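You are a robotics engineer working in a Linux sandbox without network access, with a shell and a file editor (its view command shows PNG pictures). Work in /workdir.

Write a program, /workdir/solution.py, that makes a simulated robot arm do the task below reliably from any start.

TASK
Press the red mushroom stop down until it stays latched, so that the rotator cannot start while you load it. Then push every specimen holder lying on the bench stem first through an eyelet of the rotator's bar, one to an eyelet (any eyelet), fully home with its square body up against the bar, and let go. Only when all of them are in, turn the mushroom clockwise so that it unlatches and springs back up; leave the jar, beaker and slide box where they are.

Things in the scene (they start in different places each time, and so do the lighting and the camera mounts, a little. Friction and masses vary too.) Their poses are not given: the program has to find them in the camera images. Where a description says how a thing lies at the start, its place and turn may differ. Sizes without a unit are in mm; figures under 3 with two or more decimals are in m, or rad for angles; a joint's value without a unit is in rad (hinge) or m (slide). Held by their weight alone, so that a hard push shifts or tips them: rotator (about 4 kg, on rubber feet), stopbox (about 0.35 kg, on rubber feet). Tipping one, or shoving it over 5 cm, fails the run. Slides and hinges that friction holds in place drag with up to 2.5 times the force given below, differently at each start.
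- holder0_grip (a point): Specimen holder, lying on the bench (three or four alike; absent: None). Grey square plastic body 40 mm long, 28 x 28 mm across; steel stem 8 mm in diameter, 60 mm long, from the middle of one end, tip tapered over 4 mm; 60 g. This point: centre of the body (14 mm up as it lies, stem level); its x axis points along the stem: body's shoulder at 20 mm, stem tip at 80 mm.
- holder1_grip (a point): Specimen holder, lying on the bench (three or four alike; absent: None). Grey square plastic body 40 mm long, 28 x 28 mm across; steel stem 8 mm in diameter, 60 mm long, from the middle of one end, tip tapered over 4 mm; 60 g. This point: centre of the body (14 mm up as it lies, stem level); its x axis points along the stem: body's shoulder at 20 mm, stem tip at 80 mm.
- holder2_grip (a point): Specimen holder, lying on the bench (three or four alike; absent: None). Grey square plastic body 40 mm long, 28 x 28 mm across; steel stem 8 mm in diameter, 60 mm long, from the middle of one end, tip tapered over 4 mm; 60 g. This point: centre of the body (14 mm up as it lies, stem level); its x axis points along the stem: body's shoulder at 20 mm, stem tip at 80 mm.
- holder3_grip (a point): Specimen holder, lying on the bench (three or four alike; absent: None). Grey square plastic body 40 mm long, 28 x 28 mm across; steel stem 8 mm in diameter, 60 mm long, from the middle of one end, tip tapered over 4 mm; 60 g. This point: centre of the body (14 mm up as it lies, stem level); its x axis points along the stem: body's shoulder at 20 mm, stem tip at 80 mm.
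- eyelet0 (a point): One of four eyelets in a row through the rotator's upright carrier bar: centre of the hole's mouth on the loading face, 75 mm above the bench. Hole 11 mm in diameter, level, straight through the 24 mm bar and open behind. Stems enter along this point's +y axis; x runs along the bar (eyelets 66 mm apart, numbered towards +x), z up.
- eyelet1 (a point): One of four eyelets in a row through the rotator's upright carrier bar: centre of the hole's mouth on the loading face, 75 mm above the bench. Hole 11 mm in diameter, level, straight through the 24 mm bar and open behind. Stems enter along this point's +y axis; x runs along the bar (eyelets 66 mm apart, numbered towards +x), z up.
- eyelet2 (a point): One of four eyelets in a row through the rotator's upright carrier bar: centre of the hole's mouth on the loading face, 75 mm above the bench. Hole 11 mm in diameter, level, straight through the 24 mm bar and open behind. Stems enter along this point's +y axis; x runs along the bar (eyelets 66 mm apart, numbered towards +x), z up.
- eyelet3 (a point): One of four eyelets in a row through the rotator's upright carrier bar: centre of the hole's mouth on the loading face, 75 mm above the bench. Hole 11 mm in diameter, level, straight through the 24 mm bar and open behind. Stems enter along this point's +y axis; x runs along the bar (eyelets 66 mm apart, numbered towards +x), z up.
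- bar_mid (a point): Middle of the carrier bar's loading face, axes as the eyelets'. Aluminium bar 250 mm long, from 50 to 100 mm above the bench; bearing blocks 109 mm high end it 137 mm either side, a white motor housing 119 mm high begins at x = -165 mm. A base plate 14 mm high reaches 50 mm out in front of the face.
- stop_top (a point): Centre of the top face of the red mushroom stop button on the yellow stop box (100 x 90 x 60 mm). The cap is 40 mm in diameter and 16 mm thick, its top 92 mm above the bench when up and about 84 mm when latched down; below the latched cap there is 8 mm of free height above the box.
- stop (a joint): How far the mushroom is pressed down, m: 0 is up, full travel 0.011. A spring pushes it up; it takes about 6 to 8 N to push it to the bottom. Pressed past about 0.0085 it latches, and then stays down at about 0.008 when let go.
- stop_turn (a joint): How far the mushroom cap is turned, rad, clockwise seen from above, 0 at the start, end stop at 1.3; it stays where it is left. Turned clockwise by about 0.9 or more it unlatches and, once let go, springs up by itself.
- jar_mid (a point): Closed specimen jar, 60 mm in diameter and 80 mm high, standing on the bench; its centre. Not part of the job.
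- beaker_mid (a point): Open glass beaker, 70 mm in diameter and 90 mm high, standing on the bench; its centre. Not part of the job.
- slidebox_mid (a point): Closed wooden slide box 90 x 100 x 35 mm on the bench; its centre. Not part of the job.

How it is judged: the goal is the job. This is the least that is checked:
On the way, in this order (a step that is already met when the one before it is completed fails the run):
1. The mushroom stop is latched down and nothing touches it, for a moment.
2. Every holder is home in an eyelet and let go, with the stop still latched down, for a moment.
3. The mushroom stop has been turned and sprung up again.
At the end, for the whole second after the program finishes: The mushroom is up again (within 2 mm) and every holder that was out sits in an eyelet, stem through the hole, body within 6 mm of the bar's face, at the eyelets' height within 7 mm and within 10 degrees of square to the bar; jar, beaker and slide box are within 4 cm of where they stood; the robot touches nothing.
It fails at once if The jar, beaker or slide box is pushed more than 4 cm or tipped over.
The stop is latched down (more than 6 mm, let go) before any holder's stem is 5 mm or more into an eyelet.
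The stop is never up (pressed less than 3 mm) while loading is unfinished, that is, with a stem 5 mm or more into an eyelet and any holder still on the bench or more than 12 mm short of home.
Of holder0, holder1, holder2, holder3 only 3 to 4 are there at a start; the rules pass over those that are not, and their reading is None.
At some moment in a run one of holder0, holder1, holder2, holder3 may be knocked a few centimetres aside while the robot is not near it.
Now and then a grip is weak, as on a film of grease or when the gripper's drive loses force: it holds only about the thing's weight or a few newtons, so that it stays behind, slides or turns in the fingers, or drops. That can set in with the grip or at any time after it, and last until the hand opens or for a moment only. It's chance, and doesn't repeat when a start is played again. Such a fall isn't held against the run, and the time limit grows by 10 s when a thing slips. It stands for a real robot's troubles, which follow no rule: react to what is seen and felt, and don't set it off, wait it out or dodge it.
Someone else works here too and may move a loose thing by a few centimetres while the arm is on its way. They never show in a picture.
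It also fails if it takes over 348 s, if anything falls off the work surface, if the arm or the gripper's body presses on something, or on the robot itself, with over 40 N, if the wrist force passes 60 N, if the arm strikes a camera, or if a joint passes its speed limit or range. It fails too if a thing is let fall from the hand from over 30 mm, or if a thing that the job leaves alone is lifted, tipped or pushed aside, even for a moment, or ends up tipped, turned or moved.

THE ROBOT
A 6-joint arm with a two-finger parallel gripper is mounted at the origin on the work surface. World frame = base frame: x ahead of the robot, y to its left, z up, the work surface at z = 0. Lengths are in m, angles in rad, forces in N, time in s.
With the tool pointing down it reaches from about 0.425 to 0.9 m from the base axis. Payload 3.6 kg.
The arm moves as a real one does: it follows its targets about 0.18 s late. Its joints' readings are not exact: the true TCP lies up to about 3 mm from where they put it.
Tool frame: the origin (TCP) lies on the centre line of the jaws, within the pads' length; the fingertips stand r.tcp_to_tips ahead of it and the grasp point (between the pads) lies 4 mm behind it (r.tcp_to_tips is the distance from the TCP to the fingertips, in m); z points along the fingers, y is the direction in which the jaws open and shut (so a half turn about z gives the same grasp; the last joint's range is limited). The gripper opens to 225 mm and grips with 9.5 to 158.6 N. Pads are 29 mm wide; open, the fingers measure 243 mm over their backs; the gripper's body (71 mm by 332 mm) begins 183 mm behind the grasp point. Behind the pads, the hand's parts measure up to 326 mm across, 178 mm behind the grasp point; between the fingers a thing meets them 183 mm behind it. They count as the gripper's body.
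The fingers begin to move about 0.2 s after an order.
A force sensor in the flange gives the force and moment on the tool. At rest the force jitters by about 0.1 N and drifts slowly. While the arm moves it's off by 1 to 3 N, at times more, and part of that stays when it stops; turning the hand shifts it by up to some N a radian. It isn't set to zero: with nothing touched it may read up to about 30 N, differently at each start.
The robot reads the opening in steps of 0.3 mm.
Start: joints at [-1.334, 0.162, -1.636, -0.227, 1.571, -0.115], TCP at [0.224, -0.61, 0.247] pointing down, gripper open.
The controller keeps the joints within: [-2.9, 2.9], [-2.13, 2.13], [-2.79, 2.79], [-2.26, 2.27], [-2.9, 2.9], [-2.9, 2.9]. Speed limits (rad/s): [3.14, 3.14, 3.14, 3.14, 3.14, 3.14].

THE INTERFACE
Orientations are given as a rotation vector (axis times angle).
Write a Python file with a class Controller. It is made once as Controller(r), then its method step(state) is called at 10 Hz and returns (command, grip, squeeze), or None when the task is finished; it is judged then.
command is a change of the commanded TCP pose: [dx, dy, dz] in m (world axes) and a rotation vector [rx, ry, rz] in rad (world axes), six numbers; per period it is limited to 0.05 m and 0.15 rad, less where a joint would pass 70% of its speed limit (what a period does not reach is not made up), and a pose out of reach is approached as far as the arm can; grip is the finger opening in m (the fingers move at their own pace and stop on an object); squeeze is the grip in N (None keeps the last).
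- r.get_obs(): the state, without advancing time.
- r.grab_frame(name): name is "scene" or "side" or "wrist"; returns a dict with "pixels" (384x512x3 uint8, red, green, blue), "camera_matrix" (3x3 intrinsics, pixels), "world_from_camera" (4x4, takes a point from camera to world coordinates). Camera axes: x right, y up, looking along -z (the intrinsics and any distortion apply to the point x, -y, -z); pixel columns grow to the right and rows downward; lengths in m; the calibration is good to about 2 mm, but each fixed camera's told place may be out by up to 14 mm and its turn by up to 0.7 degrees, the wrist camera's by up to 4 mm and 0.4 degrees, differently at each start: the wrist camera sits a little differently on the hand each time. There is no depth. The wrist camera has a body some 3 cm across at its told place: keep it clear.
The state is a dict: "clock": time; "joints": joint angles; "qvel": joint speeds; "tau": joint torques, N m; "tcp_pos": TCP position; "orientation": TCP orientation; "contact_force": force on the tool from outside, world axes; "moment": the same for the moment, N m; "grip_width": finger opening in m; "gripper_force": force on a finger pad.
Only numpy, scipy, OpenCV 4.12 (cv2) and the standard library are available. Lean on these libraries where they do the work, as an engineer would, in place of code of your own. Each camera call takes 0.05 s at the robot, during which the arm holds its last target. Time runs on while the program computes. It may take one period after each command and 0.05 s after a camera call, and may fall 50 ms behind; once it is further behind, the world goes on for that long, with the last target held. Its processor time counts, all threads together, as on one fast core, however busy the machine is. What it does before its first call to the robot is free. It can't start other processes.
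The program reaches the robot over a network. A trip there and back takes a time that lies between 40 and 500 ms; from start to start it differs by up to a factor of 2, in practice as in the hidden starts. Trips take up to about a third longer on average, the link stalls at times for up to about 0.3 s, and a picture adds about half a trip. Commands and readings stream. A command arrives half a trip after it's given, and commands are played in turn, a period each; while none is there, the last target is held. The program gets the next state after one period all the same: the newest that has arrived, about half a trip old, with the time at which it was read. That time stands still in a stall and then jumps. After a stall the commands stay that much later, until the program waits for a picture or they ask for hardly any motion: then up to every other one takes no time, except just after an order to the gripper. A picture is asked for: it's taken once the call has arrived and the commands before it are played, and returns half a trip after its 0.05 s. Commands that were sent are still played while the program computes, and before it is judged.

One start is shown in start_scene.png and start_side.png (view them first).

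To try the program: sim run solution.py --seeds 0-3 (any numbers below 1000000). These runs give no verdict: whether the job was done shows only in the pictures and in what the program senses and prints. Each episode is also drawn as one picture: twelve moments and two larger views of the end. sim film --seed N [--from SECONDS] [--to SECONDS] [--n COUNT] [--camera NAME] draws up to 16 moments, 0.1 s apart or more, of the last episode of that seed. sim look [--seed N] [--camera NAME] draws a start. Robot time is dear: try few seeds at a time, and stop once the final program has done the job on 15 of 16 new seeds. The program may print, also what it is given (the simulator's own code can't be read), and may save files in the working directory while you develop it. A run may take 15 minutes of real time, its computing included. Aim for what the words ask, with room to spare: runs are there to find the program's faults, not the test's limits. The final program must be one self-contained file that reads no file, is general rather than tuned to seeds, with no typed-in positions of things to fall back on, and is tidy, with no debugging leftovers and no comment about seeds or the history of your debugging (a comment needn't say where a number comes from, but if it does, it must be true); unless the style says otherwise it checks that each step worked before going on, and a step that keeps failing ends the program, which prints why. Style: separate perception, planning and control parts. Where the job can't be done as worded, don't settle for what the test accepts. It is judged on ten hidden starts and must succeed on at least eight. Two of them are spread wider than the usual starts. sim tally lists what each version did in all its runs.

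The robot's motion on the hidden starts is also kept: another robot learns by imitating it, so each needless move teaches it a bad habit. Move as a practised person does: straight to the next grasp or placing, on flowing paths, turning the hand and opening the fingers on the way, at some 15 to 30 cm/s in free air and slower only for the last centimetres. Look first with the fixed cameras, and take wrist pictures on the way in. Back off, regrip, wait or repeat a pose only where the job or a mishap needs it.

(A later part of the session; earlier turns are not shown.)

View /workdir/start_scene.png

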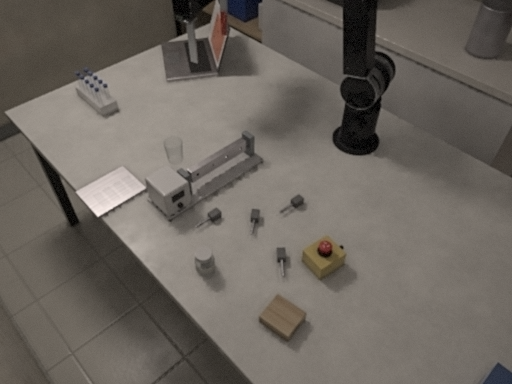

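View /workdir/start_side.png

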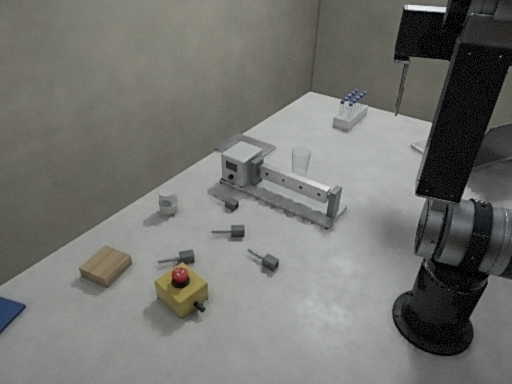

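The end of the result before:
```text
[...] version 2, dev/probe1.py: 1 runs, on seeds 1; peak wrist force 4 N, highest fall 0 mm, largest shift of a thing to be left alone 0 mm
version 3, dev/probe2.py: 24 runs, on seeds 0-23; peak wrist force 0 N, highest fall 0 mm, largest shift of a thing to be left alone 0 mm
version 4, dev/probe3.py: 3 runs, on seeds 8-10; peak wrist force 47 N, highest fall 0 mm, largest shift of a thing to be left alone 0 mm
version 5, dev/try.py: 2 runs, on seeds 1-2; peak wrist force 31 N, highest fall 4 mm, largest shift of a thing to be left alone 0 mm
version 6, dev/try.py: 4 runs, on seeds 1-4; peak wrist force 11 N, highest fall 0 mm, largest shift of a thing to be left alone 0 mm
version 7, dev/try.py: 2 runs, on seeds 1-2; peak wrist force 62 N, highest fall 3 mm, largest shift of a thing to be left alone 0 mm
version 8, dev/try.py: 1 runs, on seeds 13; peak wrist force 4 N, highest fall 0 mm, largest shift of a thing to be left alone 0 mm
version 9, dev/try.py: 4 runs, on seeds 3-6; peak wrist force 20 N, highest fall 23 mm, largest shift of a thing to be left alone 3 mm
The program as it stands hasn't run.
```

```bash
cd /workdir && cat dev/out.txt; cat dev/fr.py dev/ev.py dev/b5.py; ls data dev; python3 - <<'E'
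import pickle
for s in (3,4,5,6):
    fr=pickle.load(open(f'data/run{s}.pkl','rb'))[0]
    print(s,[(i,f['name'][:2],round(f['obs']['clock'])) for i,f in enumerate(fr)])
E
```

```text
seed 3: ran (75.77 s, 0.95 s of it while the program computed)
  peaks (forces smoothed over 0.04 s; joint_speed as a share of its limit): {'wrist_N': 19.91, 'joint_speed': 0.55}; upsets: ['stopbox was moved 25 mm at 6.0 s', 'holder3 knocked at 30.0 s']
  printed:
    REC 22019273
    60.4 s: the rotator does not look fully loaded
seed 4: ran (136.06 s, 2.09 s of it while the program computed)
  peaks (forces smoothed over 0.04 s; joint_speed as a share of its limit): {'wrist_N': 16.91, 'joint_speed': 0.43}
  printed:
    REC 22019290
    44.5 s: the stem did not go in
    51.0 s: a holder is not fully home
    62.9 s: the holder has shifted in the fingers
    76.4 s: a holder is not fully home
    88.2 s: the holder has shifted in the fingers
    110.2 s: the holder has shifted in the fingers
    124.5 s: a holder is not where it was seen
seed 5: ran (82.94 s, 0.96 s of it while the program computed)
  peaks (forces smoothed over 0.04 s; joint_speed as a share of its limit): {'wrist_N': 14.99, 'joint_speed': 0.39}; upsets: ['holder3 knocked at 66.3 s']
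  printed:
    REC 22019284
    49.1 s: the holder has shifted in the fingers
    69.6 s: the rotator does not look fully loaded
seed 6: ran (85.74 s, 1.46 s of it while the program computed)
  peaks (forces smoothed over 0.04 s; joint_speed as a share of its limit): {'wrist_N': 15.98, 'joint_speed': 0.49}; upsets: ['holder0 knocked at 17.8 s']
  printed:
    REC 22019267
    15.7 s: the holder slipped out of the fingers
    23.7 s: the stem did not go in
    27.4 s: the stem did not go in
    72.3 s: the rotator does not look fully loaded
seed 3 drawn, picture: /workdir/pics/film_42_3.png
seed 4 drawn, picture: /workdir/pics/film_42_4.png
seed 5 drawn, picture: /workdir/pics/film_42_5.png
seed 6 drawn, picture: /workdir/pics/film_42_6.png
4 run
import pickle,sys,cv2,numpy as np
fr=pickle.load(open(f'data/run{sys.argv[1]}.pkl','rb'))[0]
I=[int(a) for a in sys.argv[2:]] or [i for i,f in enumerate(fr) if f['name']=='wrist'][1:17]
ims=[cv2.putText(fr[i]['pixels'][...,::-1].copy(),'%d %.1f'%(i,fr[i]['obs']['clock']),(5,370),0,.7,(0,255,255),2) for i in I]
n=4 if len(ims)>6 else 2
while len(ims)%n: ims.append(ims[0]*0)
m=np.vstack([np.hstack(ims[i:i+n]) for i in range(0,len(ims),n)])
cv2.imwrite('m.png',m if n==4 else cv2.resize(m,None,fx=1.8,fy=1.8,interpolation=cv2.INTER_CUBIC))
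for n in('part1','part2','util'): exec(open(f'dev/{n}.py').read())
np.set_printoptions(precision=1)
for s in sys.argv[1:]:
    fr,log,ev,P=pickle.load(open(f'data/run{s}.pkl','rb'));print('== seed',s)
    for n,i,a,o in ev:
        if n=='find_rotator': print(i,n,o[0]*1000,round(o[1],2))
        if n=='measure_rotator' and not any(e[0]=='find_rotator' and e[1]==i for e in ev): print(i,n,to_local(a[0],o[0][:3])*1000,round((o[0][3]-a[0][3])*1000,1),round(o[1],2))
        if n=='measure_slip': print(i,n,o[0]*1000,np.round(o[1],2))
        if n=='measure_stop': print(i,n,o and (o[0]*1000,round(float(o[1]*1000),1)))
        if n=='measure_shortfall': print(i,n,round(o[0]*1000,1),round(o[1],2))
        if n=='measure_holder': print(i,n,a[0]*1000,None if o is None else (o-a[0])*1000)
    for t,o,d,h in P:
        h=[x for k,x in enumerate(h) if (k==0 or x!=h[k-1]) and x[0]>-.008];print('push %.1f:'%t,' '.join('%.1f/%.1f'%(a*1000,b) for a,b in h))
for n in('part1','part2','util'): exec(open(f'dev/{n}.py').read())
ims=[]
for s,I in((3,(13,17,15,16)),(4,(12,13,21,37)),(5,(19,17,18)),(6,(17,21,19,20)),):
    fr,log,ev,P=pickle.load(open(f'data/run{s}.pkl','rb'));c,W=cams(fr)
    for i in I:
        rot=[e[3][0] for e in ev if e[0]=='find_rotator' and e[1]<=i][-1];w=fr[i]['name']=='wrist'
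        v=W(fr[i]) if w else V(fr[i]);k=2 if w else 6
        ims.append(cv2.getRectSubPix(big(v,k),(660,380),tuple(v.project(to_world(rot,[0,0,.07]))*k)))
cv2.imwrite('m.png',grid(ims,3))
data:
p0_1799216837626.pkl
p1_1799217241814.pkl
p3_1799218730794.pkl
p3_1799218736761.pkl
p3_1799218738393.pkl
run1.pkl
run13.pkl
run2.pkl
run3.pkl
run4.pkl
run5.pkl
run6.pkl
s0.pkl
s1.pkl
s10.pkl
s11.pkl
s12.pkl
s13.pkl
s14.pkl
s15.pkl
s16.pkl
s17.pkl
s18.pkl
s19.pkl
s2.pkl
s20.pkl
s21.pkl
s22.pkl
s23.pkl
s3.pkl
s4.pkl
s5.pkl
s6.pkl
s7.pkl
s8.pkl
s9.pkl

dev:
a1.py
a10.py
a11.py
a12.py
a2.py
a3.py
a4.py
a5.py
a6.py
a7.py
a8.py
a9.py
b1.py
b2.py
b3.py
b4.py
b5.py
ed.py
ev.py
fr.py
go.sh
lg.py
out.txt
p_base.py
p_models.py
part1.py
part2.py
probe0.py
probe1.py
probe2.py
probe3.py
rec.py
try.py
util.py
x_reach.py
3 [(0, 'sc', 0), (1, 'si', 1), (2, 'wr', 1), (3, 'wr', 4), (4, 'wr', 7), (5, 'wr', 13), (6, 'wr', 18), (7, 'wr', 24), (8, 'wr', 28), (9, 'wr', 34), (10, 'wr', 39), (11, 'wr', 45), (12, 'wr', 50), (13, 'wr', 55), (14, 'wr', 58), (15, 'sc', 60), (16, 'si', 60), (17, 'wr', 65), (18, 'sc', 65), (19, 'si', 66), (20, 'wr', 69), (21, 'wr', 74)]
4 [(0, 'sc', 0), (1, 'si', 1), (2, 'wr', 1), (3, 'wr', 5), (4, 'wr', 8), (5, 'wr', 14), (6, 'wr', 19), (7, 'wr', 25), (8, 'wr', 31), (9, 'wr', 38), (10, 'wr', 43), (11, 'wr', 47), (12, 'wr', 51), (13, 'wr', 56), (14, 'sc', 57), (15, 'si', 57), (16, 'wr', 59), (17, 'wr', 63), (18, 'wr', 68), (19, 'wr', 72), (20, 'wr', 76), (21, 'wr', 81), (22, 'sc', 82), (23, 'si', 83), (24, 'wr', 84), (25, 'wr', 88), (26, 'wr', 93), (27, 'wr', 95), (28, 'wr', 101), (29, 'wr', 106), (30, 'wr', 110), (31, 'wr', 116), (32, 'wr', 119), (33, 'wr', 124), (34, 'sc', 125), (35, 'si', 126), (36, 'wr', 129), (37, 'sc', 130), (38, 'si', 131), (39, 'wr', 135)]
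5 [(0, 'sc', 0), (1, 'si', 1), (2, 'wr', 1), (3, 'wr', 5), (4, 'wr', 8), (5, 'wr', 13), (6, 'wr', 18), (7, 'wr', 23), (8, 'wr', 28), (9, 'wr', 34), (10, 'wr', 39), (11, 'wr', 45), (12, 'wr', 49), (13, 'wr', 56), (14, 'wr', 60), (15, 'wr', 65), (16, 'wr', 68), (17, 'sc', 69), (18, 'si', 70), (19, 'wr', 73), (20, 'sc', 73), (21, 'si', 74), (22, 'wr', 76), (23, 'wr', 82)]
6 [(0, 'sc', 0), (1, 'si', 1), (2, 'wr', 1), (3, 'wr', 5), (4, 'wr', 8), (5, 'wr', 13), (6, 'wr', 18), (7, 'wr', 22), (8, 'wr', 26), (9, 'wr', 35), (10, 'sc', 36), (11, 'si', 36), (12, 'wr', 38), (13, 'wr', 41), (14, 'wr', 47), (15, 'wr', 51), (16, 'wr', 58), (17, 'wr', 63), (18, 'wr', 70), (19, 'sc', 72), (20, 'si', 72), (21, 'wr', 76), (22, 'sc', 76), (23, 'si', 77), (24, 'wr', 79), (25, 'wr', 84)]
```

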